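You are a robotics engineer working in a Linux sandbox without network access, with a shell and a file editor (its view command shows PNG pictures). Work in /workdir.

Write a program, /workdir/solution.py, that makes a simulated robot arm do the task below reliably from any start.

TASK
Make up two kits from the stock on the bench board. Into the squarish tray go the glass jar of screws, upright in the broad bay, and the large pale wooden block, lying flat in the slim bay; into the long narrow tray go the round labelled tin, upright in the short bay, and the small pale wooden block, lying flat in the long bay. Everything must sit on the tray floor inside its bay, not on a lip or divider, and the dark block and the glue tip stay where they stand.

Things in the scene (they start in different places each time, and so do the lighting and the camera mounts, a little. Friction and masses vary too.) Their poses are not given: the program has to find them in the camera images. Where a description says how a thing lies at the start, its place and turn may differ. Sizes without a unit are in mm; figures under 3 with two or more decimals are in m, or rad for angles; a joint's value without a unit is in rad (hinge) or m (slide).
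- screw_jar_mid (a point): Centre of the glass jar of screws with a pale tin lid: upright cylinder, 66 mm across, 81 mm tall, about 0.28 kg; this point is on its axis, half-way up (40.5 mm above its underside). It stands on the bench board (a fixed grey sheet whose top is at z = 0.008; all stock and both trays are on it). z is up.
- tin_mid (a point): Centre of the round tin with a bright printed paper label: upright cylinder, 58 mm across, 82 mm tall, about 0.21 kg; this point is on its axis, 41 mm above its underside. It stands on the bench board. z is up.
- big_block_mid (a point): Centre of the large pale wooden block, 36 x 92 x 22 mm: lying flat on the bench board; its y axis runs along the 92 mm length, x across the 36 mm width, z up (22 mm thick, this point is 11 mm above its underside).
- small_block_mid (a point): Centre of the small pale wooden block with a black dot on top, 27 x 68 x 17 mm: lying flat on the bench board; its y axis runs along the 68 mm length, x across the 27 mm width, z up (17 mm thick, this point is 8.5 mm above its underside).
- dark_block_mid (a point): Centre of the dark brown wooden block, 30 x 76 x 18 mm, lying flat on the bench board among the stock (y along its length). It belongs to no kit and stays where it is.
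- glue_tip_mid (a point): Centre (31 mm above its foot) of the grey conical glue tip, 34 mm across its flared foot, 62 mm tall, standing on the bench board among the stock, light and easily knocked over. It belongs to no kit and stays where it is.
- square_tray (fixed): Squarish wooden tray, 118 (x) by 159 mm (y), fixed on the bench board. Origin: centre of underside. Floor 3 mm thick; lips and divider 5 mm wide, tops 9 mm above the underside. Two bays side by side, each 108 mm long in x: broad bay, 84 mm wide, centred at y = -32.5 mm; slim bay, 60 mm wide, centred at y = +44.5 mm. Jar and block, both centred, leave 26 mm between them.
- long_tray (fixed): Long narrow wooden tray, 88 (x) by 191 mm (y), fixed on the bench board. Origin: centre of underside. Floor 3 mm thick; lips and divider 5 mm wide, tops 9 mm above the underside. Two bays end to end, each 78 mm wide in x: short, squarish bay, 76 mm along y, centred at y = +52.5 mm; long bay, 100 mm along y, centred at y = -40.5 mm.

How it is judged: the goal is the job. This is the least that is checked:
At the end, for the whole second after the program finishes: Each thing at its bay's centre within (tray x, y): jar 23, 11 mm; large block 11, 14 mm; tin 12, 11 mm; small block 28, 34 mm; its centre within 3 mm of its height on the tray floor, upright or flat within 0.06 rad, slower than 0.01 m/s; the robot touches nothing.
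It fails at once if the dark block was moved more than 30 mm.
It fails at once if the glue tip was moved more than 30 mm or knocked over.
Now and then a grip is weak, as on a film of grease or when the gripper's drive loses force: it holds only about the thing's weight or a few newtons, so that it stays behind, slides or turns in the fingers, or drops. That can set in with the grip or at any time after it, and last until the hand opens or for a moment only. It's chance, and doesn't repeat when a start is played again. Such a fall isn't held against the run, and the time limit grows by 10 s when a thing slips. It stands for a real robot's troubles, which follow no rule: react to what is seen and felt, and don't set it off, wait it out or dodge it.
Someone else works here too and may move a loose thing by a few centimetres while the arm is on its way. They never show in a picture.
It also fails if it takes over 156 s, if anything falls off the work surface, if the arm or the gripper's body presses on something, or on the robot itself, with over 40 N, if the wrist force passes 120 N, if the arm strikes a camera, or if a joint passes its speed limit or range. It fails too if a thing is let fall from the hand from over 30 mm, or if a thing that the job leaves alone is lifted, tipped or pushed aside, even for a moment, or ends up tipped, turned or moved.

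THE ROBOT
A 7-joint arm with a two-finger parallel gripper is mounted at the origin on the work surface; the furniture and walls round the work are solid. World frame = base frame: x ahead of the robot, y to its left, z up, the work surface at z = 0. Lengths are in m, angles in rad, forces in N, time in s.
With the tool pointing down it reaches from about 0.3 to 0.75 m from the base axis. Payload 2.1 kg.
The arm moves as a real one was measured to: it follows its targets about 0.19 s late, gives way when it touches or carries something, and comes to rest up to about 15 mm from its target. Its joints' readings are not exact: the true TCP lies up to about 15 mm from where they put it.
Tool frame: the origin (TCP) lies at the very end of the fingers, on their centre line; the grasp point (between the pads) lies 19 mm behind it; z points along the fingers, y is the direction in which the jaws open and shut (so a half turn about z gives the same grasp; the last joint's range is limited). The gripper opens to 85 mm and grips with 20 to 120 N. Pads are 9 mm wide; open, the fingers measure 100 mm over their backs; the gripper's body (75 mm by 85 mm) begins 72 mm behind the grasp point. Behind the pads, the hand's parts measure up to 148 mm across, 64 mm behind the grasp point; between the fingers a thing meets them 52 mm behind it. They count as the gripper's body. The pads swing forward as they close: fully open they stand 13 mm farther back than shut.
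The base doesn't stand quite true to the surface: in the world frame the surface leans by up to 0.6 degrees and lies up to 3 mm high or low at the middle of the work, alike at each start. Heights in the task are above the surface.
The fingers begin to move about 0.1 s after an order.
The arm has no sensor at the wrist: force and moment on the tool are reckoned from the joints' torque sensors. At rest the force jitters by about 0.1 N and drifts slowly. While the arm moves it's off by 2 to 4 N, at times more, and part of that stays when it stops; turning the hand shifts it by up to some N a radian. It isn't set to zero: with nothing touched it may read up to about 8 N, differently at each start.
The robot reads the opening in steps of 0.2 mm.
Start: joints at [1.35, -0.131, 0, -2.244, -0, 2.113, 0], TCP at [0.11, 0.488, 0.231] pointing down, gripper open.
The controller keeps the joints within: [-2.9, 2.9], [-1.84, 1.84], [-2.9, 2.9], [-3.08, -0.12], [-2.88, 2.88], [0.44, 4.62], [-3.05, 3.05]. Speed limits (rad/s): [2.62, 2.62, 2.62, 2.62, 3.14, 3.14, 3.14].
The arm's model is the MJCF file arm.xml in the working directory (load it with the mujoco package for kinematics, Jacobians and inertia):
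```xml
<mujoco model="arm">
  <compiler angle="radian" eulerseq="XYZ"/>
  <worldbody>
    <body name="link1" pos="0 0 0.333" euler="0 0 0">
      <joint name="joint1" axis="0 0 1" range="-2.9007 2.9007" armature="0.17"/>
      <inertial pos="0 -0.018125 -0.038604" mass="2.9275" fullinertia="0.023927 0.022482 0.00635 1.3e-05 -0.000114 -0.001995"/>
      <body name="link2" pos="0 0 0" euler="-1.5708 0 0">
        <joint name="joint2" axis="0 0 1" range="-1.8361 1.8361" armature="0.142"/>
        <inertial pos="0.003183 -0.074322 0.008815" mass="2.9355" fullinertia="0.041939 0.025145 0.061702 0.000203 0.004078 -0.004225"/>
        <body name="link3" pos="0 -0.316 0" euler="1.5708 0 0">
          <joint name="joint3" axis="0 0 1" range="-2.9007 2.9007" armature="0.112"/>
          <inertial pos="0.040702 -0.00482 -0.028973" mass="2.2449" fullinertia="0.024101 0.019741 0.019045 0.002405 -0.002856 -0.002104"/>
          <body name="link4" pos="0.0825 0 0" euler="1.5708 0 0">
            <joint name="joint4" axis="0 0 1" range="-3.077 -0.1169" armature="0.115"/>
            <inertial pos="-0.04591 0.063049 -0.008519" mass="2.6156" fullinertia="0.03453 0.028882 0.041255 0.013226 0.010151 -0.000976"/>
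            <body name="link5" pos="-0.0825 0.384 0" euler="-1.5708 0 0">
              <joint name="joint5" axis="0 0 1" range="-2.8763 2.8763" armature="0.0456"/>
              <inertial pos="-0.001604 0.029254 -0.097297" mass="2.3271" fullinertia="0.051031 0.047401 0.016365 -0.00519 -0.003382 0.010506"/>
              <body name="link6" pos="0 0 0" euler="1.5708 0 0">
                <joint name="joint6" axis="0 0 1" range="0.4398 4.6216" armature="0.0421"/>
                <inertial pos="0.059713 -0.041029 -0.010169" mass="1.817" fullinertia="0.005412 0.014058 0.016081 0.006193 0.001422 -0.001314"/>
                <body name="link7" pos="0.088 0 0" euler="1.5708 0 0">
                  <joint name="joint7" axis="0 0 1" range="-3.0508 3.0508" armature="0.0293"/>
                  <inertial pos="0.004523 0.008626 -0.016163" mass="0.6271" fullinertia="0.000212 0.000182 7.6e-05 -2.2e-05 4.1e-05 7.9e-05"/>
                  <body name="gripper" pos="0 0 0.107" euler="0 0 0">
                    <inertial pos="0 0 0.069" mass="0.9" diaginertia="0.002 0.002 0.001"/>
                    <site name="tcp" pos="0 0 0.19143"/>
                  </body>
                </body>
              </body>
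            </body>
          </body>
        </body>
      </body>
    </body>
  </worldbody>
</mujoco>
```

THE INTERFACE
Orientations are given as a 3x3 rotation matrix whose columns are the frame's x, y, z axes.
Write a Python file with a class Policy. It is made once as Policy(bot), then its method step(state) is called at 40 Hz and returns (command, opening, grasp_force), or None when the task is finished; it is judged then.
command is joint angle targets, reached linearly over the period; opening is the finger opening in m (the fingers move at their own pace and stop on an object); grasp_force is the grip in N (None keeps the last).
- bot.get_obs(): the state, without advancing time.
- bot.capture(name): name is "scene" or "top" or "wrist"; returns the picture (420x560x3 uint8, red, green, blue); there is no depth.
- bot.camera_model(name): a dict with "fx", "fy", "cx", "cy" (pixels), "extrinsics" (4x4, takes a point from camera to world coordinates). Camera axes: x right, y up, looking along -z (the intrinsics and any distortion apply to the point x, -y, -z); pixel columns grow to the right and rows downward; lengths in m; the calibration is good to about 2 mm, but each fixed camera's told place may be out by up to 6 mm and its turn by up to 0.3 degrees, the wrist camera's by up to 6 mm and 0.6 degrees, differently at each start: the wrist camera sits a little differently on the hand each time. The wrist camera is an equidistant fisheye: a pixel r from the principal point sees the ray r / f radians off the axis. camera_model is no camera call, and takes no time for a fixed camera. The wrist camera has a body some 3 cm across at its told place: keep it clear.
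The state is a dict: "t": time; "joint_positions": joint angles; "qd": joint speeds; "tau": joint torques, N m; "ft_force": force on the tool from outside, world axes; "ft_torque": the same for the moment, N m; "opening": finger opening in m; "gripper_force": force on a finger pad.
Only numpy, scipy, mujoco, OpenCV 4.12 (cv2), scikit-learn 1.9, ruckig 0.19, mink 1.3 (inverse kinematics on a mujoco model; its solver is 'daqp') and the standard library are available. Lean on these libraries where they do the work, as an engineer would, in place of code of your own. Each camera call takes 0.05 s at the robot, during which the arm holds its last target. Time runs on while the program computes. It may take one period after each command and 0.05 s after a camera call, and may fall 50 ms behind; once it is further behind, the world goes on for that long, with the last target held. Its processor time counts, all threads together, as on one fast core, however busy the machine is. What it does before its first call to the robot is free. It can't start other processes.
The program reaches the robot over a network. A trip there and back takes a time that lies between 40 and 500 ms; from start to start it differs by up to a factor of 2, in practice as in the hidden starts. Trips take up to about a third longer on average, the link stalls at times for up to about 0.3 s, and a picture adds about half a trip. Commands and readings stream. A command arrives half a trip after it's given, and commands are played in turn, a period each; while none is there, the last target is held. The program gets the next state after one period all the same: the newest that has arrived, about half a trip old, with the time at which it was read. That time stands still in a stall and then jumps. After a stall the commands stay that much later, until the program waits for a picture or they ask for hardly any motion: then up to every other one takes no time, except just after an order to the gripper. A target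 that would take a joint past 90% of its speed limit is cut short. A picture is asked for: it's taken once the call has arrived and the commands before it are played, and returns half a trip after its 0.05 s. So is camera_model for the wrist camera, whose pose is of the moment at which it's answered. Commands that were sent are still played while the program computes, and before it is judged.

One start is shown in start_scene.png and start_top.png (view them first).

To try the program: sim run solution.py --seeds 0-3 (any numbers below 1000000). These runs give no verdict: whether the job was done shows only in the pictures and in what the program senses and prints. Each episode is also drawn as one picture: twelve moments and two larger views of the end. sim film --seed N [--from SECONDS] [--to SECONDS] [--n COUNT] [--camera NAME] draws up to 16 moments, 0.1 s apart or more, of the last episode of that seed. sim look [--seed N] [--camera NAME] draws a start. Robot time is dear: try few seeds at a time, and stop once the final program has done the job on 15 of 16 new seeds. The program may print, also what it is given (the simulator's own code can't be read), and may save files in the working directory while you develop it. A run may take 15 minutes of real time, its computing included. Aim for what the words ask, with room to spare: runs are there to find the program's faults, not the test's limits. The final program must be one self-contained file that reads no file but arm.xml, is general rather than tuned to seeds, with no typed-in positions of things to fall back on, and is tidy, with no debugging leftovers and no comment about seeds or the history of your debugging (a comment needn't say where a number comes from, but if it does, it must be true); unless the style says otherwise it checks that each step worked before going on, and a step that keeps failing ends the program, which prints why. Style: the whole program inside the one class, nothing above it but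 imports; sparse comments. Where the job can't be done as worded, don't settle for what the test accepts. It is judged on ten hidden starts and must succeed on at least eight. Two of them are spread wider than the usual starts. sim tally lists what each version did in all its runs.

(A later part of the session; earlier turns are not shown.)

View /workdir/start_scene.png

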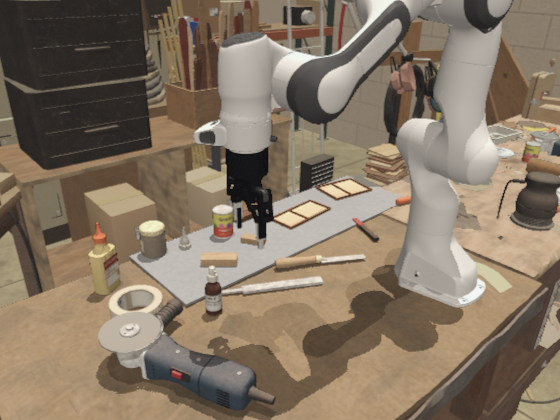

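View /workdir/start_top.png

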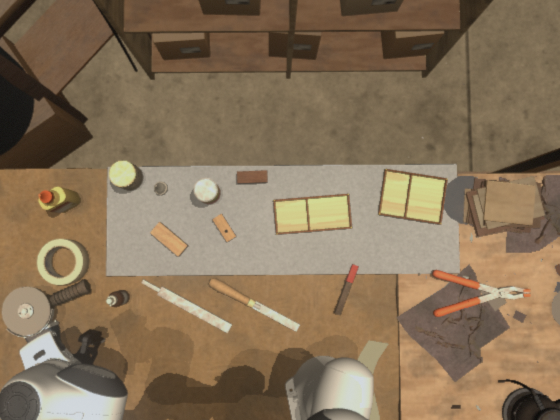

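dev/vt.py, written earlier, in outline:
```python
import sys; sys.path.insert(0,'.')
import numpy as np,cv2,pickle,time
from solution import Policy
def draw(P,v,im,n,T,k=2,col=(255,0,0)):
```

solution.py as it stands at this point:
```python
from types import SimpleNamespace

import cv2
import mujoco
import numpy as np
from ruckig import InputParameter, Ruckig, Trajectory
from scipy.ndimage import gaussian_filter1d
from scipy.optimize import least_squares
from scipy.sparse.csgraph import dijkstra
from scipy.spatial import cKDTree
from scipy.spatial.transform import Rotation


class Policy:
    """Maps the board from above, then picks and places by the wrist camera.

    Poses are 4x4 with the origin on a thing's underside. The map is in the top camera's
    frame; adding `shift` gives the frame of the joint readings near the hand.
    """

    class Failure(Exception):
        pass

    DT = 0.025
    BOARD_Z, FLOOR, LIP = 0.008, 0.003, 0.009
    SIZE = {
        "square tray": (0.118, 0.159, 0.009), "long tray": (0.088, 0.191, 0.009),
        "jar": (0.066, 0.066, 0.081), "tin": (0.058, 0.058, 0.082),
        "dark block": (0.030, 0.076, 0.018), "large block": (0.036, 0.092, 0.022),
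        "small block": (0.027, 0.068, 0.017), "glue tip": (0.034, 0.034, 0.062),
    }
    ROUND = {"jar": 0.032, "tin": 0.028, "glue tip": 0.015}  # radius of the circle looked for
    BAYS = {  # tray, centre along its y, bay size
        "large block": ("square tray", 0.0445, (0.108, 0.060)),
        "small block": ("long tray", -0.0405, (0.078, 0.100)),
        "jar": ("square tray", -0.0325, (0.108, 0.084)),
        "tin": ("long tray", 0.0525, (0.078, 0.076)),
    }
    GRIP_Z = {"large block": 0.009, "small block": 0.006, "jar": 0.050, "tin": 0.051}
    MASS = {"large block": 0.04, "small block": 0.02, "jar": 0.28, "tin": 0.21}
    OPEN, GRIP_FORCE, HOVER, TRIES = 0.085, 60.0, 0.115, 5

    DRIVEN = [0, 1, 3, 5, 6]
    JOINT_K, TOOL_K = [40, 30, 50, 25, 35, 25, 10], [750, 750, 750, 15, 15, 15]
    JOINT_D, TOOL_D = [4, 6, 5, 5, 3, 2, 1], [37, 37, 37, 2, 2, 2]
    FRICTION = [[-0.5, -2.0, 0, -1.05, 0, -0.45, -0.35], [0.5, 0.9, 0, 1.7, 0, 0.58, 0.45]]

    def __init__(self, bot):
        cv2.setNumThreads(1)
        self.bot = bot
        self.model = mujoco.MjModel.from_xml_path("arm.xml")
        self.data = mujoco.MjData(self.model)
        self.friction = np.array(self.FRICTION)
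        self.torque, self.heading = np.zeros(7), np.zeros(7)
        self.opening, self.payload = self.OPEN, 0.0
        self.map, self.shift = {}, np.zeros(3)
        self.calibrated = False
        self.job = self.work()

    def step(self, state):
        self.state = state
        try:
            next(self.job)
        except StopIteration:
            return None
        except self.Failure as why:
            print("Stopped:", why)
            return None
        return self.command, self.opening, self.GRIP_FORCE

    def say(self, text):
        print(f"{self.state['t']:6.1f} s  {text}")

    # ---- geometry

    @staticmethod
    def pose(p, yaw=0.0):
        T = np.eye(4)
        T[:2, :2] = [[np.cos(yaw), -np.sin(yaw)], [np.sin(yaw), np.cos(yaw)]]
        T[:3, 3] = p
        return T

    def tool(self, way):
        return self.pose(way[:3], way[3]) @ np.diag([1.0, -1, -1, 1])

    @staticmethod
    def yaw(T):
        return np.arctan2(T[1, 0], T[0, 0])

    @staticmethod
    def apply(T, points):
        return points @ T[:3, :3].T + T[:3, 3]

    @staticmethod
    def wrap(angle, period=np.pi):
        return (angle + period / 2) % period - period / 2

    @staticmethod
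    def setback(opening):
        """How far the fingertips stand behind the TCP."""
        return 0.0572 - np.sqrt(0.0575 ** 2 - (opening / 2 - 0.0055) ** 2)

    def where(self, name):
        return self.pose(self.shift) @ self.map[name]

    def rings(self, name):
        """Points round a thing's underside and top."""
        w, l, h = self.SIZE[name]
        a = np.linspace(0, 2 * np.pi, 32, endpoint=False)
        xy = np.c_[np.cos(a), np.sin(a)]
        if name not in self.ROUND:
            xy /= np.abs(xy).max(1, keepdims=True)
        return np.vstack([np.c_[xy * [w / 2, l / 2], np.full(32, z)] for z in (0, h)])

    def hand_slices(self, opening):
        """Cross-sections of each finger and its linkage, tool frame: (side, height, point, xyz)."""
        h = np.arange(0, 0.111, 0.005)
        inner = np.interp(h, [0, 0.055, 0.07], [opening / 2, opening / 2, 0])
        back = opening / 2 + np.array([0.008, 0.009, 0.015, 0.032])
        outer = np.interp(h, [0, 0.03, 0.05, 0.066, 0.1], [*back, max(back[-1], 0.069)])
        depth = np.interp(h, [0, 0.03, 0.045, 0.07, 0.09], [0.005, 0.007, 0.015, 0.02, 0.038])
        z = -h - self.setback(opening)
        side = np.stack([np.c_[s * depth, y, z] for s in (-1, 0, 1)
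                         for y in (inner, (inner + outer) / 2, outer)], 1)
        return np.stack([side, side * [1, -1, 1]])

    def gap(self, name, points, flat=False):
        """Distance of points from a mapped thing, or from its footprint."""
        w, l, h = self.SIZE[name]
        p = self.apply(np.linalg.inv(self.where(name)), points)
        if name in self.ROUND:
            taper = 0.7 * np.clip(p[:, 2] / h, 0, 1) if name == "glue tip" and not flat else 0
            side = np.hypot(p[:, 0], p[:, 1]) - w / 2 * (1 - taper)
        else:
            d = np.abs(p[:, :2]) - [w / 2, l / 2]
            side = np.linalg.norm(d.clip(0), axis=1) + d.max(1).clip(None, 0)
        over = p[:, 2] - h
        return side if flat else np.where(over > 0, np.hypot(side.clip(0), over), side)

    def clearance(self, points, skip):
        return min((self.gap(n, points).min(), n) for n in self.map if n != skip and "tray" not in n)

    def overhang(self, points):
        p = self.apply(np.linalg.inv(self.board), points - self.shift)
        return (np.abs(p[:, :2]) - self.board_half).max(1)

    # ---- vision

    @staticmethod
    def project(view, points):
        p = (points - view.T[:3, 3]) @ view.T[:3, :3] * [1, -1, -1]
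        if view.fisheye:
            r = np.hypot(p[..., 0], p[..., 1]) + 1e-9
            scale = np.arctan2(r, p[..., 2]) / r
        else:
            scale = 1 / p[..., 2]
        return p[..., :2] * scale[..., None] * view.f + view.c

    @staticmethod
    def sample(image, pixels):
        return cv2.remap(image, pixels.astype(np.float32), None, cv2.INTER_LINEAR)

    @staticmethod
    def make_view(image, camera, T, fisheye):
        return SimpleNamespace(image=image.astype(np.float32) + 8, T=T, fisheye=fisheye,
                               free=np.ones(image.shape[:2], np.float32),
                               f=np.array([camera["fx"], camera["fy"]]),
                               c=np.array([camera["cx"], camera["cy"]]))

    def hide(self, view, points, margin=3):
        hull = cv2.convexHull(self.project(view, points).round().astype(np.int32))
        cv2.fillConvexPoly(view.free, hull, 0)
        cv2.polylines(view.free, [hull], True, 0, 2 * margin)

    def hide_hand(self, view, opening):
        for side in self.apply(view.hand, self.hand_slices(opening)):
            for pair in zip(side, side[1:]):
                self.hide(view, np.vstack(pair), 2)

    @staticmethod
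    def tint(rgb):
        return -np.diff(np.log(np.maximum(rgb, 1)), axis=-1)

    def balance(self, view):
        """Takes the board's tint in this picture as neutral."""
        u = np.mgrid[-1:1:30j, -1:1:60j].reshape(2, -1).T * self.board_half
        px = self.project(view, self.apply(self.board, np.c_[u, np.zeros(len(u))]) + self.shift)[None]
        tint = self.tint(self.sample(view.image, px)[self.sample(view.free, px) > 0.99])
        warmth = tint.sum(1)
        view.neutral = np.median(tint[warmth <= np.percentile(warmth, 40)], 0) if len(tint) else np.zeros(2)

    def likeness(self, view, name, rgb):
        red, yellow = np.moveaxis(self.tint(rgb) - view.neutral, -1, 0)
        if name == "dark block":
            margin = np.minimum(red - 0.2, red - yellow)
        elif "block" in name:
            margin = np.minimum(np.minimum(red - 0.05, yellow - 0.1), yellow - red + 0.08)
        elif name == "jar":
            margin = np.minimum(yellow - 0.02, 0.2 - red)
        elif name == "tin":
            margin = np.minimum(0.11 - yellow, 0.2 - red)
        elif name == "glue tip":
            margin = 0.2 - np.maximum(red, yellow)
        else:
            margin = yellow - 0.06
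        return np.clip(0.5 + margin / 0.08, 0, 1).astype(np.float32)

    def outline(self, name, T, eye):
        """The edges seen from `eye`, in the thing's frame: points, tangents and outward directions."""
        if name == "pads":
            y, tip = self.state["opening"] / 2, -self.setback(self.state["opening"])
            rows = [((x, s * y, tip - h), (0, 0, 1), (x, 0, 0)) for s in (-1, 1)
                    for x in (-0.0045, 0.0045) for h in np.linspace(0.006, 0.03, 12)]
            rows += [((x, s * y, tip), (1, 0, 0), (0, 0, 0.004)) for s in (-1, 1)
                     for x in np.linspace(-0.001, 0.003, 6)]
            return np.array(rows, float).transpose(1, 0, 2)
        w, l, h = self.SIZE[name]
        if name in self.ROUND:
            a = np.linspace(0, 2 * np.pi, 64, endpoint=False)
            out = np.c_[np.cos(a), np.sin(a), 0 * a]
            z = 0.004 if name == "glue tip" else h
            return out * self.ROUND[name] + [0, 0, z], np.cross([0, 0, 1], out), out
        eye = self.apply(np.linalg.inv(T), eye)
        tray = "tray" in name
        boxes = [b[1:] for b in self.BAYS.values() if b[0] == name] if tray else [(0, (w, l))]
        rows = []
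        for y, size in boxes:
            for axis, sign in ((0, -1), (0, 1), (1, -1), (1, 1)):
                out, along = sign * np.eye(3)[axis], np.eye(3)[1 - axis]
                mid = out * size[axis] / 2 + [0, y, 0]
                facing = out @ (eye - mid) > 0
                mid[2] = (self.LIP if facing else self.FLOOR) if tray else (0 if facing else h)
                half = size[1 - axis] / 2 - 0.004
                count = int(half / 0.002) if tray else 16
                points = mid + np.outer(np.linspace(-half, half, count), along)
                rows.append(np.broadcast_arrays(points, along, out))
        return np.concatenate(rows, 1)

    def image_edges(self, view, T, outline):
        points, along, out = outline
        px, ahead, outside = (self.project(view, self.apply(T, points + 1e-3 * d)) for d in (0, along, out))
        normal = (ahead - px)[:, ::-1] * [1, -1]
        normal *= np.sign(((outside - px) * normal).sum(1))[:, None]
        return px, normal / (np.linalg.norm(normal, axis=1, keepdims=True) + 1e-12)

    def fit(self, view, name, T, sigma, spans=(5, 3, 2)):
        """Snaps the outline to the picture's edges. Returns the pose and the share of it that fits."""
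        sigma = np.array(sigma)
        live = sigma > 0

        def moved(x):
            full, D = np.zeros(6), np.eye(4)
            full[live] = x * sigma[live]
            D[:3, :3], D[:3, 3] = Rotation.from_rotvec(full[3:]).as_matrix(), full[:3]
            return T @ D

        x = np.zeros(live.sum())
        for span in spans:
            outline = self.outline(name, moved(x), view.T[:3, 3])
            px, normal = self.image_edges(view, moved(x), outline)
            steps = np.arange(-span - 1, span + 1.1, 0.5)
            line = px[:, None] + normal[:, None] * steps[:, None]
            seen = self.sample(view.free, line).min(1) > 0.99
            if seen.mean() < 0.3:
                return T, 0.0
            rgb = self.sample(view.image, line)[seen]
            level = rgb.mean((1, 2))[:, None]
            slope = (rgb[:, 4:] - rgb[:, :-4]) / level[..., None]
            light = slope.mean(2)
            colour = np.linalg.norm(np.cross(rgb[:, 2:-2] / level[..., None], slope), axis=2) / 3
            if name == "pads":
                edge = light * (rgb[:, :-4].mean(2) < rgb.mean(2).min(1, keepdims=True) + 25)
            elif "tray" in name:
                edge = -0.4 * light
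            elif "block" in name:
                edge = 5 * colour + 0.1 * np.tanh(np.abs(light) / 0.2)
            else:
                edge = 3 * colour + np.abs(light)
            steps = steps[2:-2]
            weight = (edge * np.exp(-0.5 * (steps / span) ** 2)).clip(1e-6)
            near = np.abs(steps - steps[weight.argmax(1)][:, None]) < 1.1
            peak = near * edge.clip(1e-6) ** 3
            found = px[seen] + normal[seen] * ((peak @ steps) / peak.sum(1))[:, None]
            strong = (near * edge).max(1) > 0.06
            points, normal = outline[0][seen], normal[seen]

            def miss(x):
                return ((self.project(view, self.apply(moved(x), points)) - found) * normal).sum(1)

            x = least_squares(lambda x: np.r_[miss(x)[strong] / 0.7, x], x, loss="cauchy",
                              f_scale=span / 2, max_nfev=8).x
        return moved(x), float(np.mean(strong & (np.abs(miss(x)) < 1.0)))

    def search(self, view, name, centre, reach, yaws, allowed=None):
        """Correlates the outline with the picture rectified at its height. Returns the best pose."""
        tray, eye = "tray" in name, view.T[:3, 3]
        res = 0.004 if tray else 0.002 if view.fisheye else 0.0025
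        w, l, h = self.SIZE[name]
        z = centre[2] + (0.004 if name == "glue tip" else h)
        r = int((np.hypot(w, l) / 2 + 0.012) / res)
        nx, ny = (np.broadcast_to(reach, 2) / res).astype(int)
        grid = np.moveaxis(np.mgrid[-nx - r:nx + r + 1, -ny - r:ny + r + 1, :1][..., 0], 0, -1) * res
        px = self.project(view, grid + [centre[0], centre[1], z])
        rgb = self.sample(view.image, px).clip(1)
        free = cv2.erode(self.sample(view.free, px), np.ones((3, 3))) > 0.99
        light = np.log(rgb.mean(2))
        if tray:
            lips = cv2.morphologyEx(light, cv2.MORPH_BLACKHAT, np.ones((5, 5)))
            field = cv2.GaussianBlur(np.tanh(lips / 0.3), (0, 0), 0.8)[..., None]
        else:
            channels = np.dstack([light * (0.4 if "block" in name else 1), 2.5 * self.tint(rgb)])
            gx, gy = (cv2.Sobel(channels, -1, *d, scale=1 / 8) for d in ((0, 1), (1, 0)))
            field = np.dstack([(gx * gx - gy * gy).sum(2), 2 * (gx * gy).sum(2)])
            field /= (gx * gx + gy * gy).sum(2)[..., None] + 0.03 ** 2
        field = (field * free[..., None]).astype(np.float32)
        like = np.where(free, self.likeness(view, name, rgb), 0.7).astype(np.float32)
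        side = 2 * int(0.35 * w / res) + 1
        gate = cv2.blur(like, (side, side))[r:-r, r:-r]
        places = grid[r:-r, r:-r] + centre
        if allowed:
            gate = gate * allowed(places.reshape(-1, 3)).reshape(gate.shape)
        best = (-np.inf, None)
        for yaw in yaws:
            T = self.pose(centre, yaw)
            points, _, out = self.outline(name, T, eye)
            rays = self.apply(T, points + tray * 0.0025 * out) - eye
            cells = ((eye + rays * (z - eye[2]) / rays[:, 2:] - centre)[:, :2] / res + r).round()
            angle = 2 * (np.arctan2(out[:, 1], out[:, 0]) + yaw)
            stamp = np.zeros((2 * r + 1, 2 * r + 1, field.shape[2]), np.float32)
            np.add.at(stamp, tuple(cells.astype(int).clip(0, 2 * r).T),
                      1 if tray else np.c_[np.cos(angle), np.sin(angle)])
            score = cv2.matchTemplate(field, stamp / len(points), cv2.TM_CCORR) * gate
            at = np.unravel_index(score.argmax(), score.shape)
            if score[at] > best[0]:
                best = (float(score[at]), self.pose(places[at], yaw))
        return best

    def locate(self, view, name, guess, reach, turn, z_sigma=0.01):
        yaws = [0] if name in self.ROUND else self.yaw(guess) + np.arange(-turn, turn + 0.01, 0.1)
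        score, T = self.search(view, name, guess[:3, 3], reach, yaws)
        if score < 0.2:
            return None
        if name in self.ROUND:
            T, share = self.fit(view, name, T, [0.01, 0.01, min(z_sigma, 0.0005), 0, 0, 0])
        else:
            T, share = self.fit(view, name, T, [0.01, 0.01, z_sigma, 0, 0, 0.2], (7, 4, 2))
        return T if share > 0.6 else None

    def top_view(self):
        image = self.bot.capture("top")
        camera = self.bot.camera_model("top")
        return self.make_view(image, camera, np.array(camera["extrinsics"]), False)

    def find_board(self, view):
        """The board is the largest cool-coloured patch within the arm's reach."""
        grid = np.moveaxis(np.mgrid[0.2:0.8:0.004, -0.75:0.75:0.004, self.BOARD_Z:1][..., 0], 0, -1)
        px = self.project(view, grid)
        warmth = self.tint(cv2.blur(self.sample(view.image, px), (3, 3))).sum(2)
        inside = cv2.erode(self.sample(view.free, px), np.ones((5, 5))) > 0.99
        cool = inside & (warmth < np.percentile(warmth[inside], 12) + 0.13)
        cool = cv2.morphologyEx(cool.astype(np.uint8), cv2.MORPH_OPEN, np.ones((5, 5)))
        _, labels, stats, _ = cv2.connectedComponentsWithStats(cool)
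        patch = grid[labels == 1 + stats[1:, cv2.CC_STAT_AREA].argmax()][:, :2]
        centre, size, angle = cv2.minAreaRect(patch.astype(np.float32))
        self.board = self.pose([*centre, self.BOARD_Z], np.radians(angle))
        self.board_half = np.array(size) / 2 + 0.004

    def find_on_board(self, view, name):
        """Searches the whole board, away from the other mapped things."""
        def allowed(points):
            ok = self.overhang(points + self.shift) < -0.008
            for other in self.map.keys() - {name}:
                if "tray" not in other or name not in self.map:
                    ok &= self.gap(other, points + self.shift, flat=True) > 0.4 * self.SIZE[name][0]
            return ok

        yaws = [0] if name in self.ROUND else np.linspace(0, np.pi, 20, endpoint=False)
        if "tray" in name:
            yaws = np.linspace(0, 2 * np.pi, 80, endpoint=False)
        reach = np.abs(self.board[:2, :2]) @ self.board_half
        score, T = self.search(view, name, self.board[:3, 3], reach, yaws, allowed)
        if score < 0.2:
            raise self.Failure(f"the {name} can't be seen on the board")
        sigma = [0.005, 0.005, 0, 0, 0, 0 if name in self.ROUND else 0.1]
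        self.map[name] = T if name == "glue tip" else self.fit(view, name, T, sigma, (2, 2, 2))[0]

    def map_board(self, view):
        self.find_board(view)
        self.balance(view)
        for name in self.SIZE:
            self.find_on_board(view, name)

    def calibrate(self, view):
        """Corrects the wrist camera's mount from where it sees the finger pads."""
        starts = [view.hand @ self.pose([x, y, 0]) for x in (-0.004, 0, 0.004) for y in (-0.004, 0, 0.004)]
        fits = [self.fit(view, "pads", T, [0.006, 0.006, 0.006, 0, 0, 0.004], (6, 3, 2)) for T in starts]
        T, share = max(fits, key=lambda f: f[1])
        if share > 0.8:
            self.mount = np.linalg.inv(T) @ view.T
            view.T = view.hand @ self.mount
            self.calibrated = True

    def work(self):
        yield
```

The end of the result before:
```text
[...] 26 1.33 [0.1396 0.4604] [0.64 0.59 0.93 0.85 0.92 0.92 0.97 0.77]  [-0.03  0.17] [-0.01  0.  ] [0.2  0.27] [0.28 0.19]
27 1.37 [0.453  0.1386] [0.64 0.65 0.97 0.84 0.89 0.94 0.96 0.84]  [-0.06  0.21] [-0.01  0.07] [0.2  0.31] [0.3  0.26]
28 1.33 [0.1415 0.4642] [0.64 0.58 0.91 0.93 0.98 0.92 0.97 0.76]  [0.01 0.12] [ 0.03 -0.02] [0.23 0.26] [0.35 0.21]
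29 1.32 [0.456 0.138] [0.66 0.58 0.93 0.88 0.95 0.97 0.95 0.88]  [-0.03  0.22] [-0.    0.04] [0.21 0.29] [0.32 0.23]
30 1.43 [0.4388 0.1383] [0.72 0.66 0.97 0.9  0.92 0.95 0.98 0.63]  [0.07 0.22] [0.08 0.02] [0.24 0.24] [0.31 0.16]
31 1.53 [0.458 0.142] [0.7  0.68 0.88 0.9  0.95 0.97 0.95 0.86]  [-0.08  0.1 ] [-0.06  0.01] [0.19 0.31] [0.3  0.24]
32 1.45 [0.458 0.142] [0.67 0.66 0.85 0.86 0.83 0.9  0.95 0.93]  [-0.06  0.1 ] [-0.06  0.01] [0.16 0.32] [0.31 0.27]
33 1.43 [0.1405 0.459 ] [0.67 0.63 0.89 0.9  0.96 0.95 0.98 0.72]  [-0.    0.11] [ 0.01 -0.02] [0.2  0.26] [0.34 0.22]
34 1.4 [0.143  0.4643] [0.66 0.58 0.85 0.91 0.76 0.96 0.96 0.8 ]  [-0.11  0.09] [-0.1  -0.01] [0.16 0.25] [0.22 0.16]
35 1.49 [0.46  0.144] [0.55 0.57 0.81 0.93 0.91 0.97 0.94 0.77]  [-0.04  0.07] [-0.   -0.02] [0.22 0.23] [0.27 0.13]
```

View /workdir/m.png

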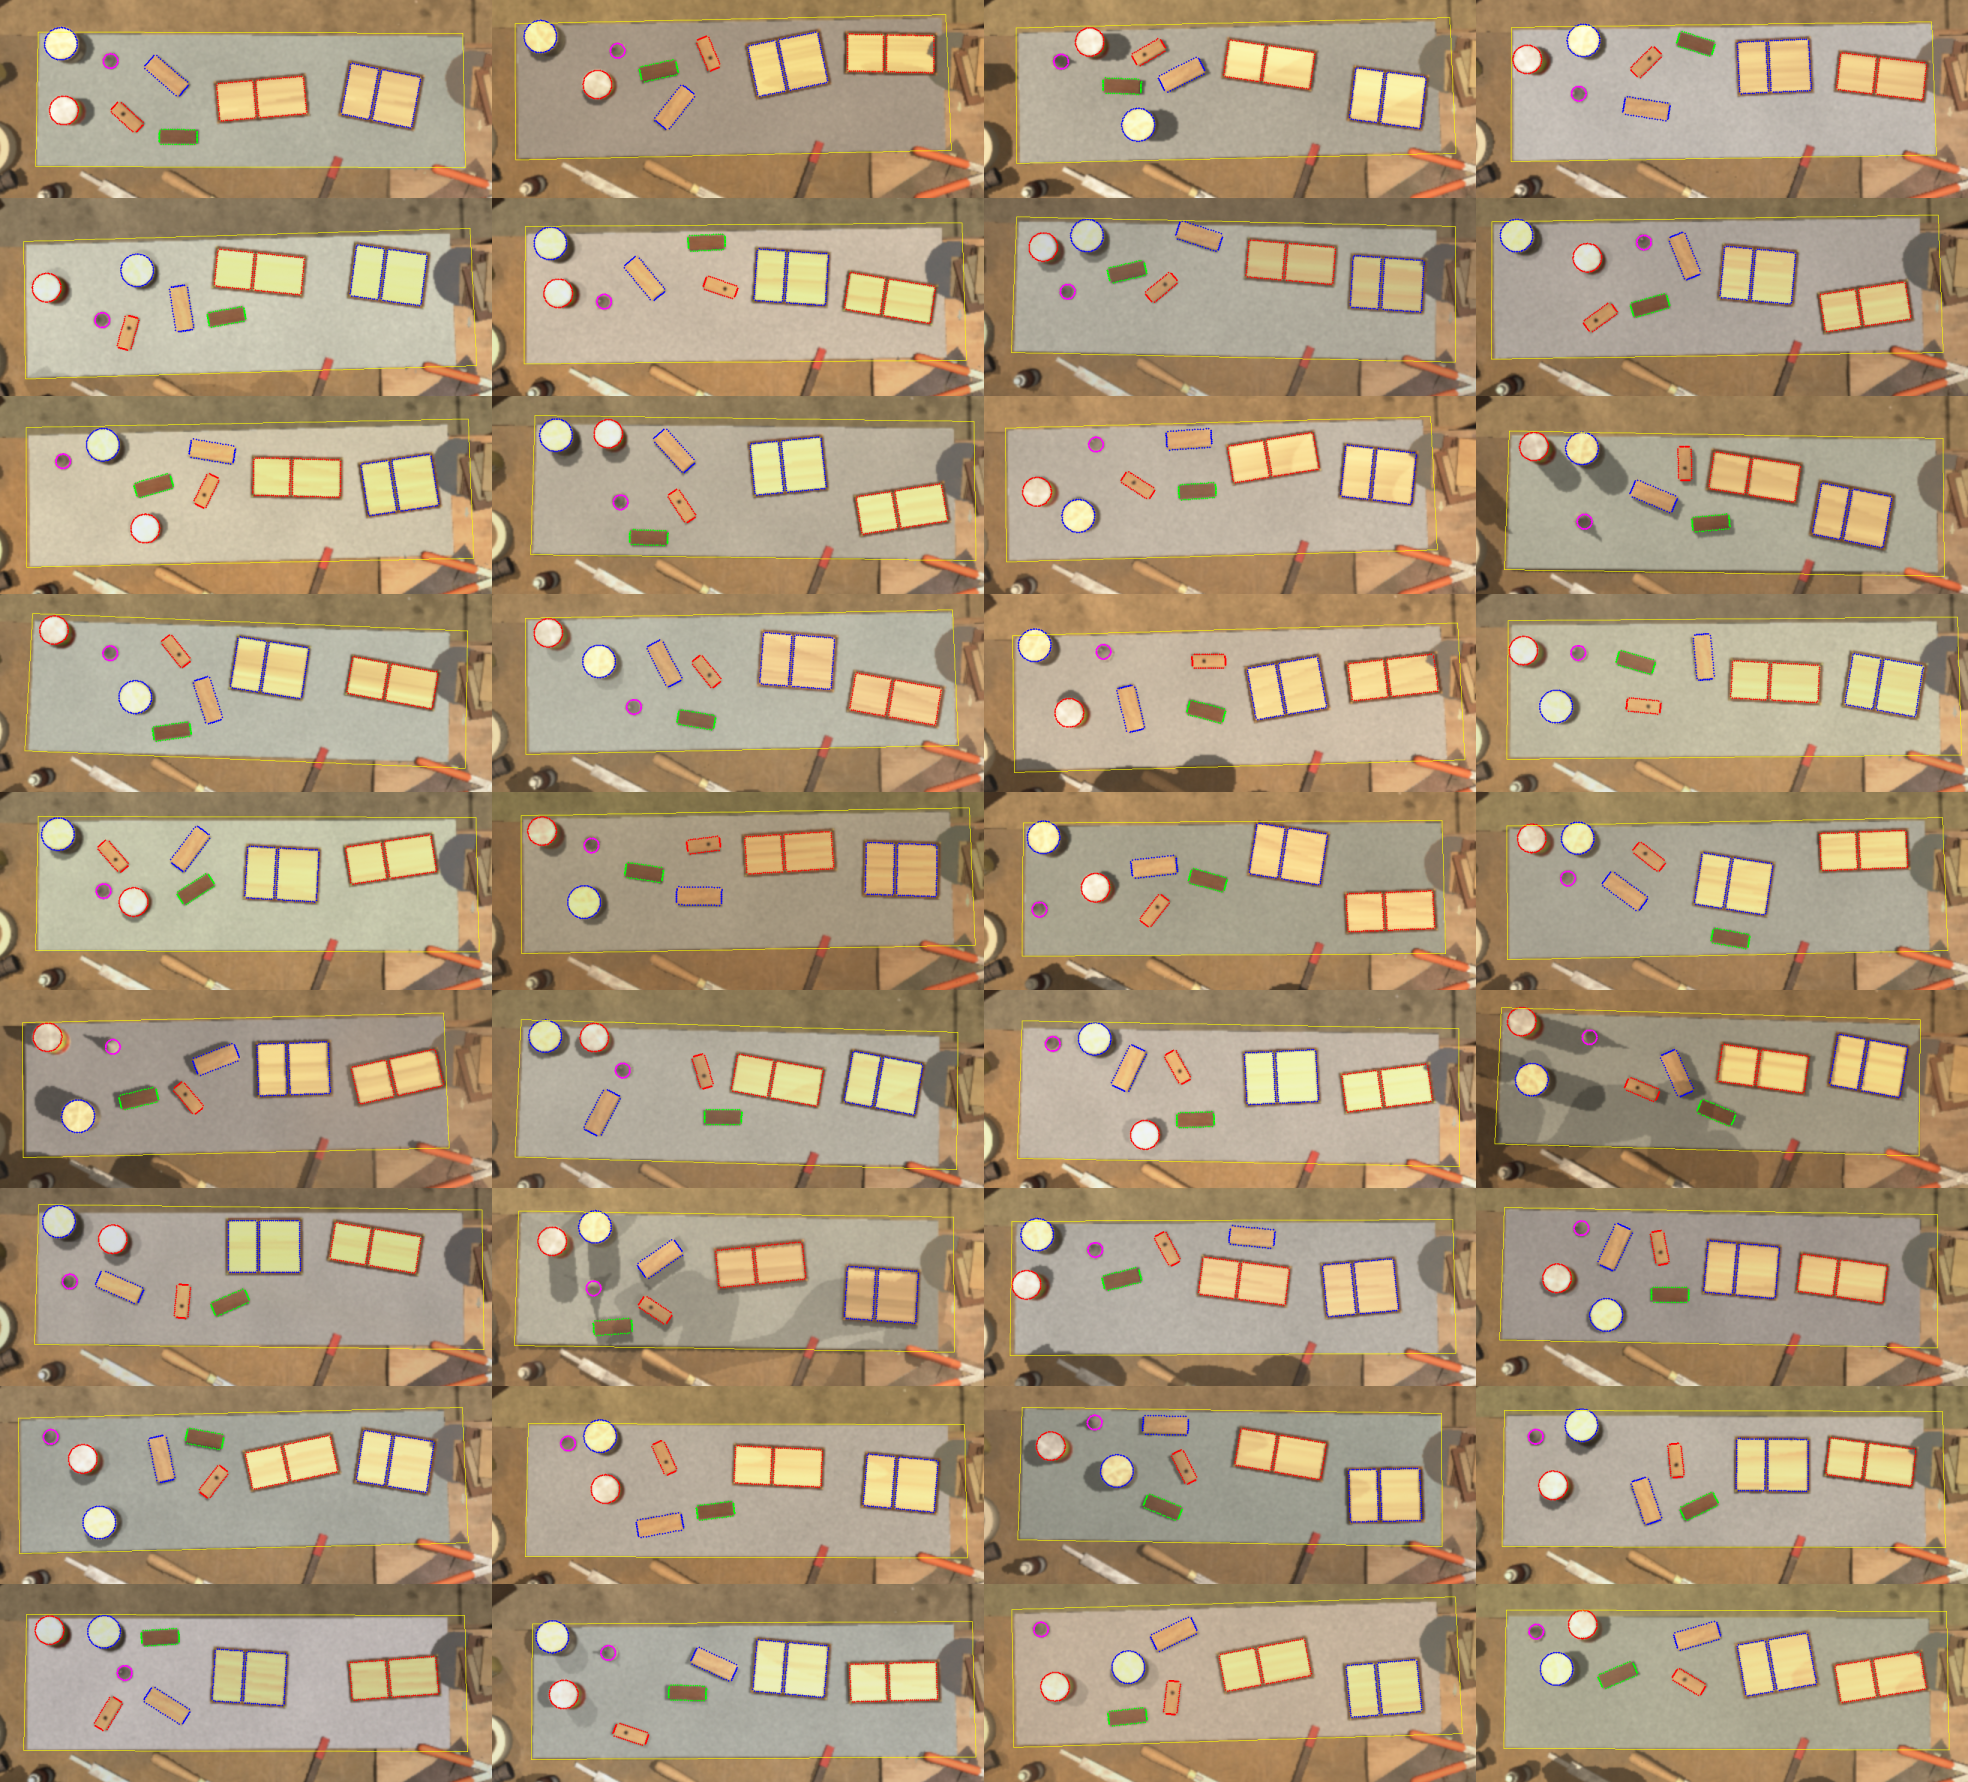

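```bash
cd /workdir; python - <<'E'
s=open('solution.py').read()
s=s.replace("np.minimum(yellow - 0.02, 0.2 - red)","np.minimum(yellow + 0.05, 0.2 - red)").replace("np.minimum(0.11 - yellow, 0.2 - red)","np.minimum(0.16 - yellow, 0.2 - red)")
s=s.replace("np.minimum(red - 0.2, red - yellow)","np.minimum(red - 0.15, red - yellow + 0.01)").replace("np.minimum(red - 0.05, yellow - 0.1), yellow - red + 0.08)","np.minimum(red - 0.03, yellow - 0.1), yellow - red + 0.1)")
s=s.replace('''            self.find_on_board(view, name)

''','''            self.find_on_board(view, name)
        patch = np.moveaxis(np.mgrid[-0.015:0.015:8j, -0.015:0.015:8j, 0.081:1][..., 0], 0, -1)
        jar, tin = (self.tint(self.sample(view.image, self.project(view, self.apply(self.map[n], patch))))
                    for n in ("jar", "tin"))
        if jar[..., 1].mean() < tin[..., 1].mean():  # the jar's lid is the yellower
            self.map["jar"], self.map["tin"] = self.map["tin"], self.map["jar"]

''')
open('solution.py','w').write(s)
E
cat > dev/wt.py <<'E'
import sys; sys.path.insert(0,'.'); sys.path.insert(0,'dev')
from vt import *
import mujoco
P=Policy(None); P.map_board(P.make_view(pics[0][1],cam,cam['extrinsics'],False))
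for n,T in P.map.items(): print(n,T[:3,3],P.yaw(T))
def fk(q):
    P.data.qpos[:]=q; mujoco.mj_kinematics(P.model,P.data); T=np.eye(4); T[:3,:3]=P.data.site_xmat[0].reshape(3,3); T[:3,3]=P.data.site_xpos[0]; return T
told=np.linalg.inv(fk(pics[2][3]['joint_positions']))@pics[2][2]['extrinsics']; print(told[:3,3])
out=[]
for i,(n,im,c,o,q) in enumerate(pics):
    if n!='wrist': continue
    P.state=o; H=fk(o['joint_positions']); P.mount=told
    v=P.make_view(im,c,H@told,True); v.hand=H; P.calibrated=False; t=time.time(); P.calibrate(v)
    print(i,'cal',P.calibrated,P.mount[:3,3]*1e3,round(time.time()-t,2))
    big=cv2.resize(im[...,::-1],None,fx=2,fy=2); draw(P,v,big,'pads',H,col=(0,0,255))
    P.hide_hand(v,o['opening']); P.balance(v)
    if 2<i<10:
      for name in P.map:
        if name=='glue tip':continue
        t=time.time(); T=P.locate(v,name,P.map[name],.05,.3)
        if T is not None:
            print('   ',name,(T[:3,3]-P.map[name][:3,3])*1e3,round(P.yaw(T)-P.yaw(P.map[name]),3),round(time.time()-t,2)); draw(P,v,big,name,T)
    cs,_=cv2.findContours(cv2.resize((v.free<.5).astype('u1'),None,fx=2,fy=2),cv2.RETR_LIST,cv2.CHAIN_APPROX_NONE); cv2.drawContours(big,cs,-1,(0,255,0))
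    out.append(big)
cv2.imwrite('m.png',np.vstack([np.hstack([out[a],out[b]]) for a,b in((2,3),(4,9))]))
E
python dev/wt.py
```

View /workdir/m.png

```text
square tray [ 0.4259 -0.1708  0.008 ] -0.1979075398688456
long tray [0.4189 0.0767 0.008 ] 0.08826904380490336
jar [0.5219 0.4755 0.008 ] 0.0
tin [0.3905 0.4673 0.008 ] 0.0
dark block [0.3394 0.2482 0.008 ] -0.00793693673752924
large block [0.465  0.2731 0.008 ] 2.432158238662748
small block [0.3794 0.3541 0.008 ] 2.4053188230957803
glue tip [0.496  0.3905 0.008 ] 0.0
[-0.068   0.0049 -0.1713]
2 cal True [ -71.1426    5.89   -169.2805] 0.29
3 cal True [ -70.9736    6.4276 -168.0892] 0.28
    long tray [ 3.9655  1.8164 15.7174] 0.001 0.05
    tin [ 3.7029 -1.5279 -0.0439] 0.0 0.03
    dark block [ 4.7931 -5.305   0.4972] -0.001 0.05
    large block [ 5.6456 -4.3309  7.3533] -0.015 0.06
    small block [ 4.9508 -3.7615  4.9694] 0.0 0.06
4 cal True [ -70.9143    7.5284 -168.0695] 0.28
    long tray [ 6.6814  3.5751 14.8087] 0.013 0.04
    tin [ 0.0022 -1.3528  3.8729] 0.0 0.04
    dark block [ 5.3014 -4.8172  1.5274] 0.012 0.06
    large block [ 7.1857 -4.2051  3.1641] 0.008 0.06
    small block [ 4.1219 -2.6737  4.6439] 0.014 0.05
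5 cal True [ -70.9043    6.9118 -167.6335] 0.31
    dark block [ 2.526 -0.526 -0.61 ] 0.009 0.06
    large block [3.1879 0.2998 6.39  ] 0.006 0.05
    small block [ 2.0283  1.1347 -0.3037] 0.024 0.05
6 cal True [ -70.9072    7.3603 -168.0278] 0.35
    jar [-1.6472 -3.5096  6.8647] 0.0 0.05
    dark block [ 1.0264 -6.6449  0.8531] 0.01 0.06
    large block [ 2.701  -3.8521  5.5034] 0.014 0.06
    small block [ 1.0242 -4.1858  2.9375] 0.012 0.05
7 cal True [ -70.8742    7.166  -167.9884] 0.29
    square tray [ 6.0013 -1.4716 14.6538] 0.012 0.05
    long tray [ 3.5808 -5.8992  6.3838] 0.011 0.05
    dark block [-0.1353  0.3323 -9.4611] 0.013 0.05
    large block [ 1.8672 -2.7822 -0.5346] 0.008 0.05
8 cal True [ -70.9383    6.3243 -167.9639] 0.3
    long tray [ 2.6516 -0.9415  5.9551] 0.004 0.04
9 cal True [ -70.8108    7.4572 -168.1011] 0.26
    square tray [ 3.6967 -5.771   8.6805] 0.016 0.04
    long tray [-0.2862 -7.4907  4.9304] 0.019 0.04
12 cal True [ -70.0989    7.4373 -166.9482] 0.28
13 cal True [ -69.4154    7.2648 -165.1071] 0.36
14 cal False [ -67.9863    4.9394 -171.3364] 0.33
```

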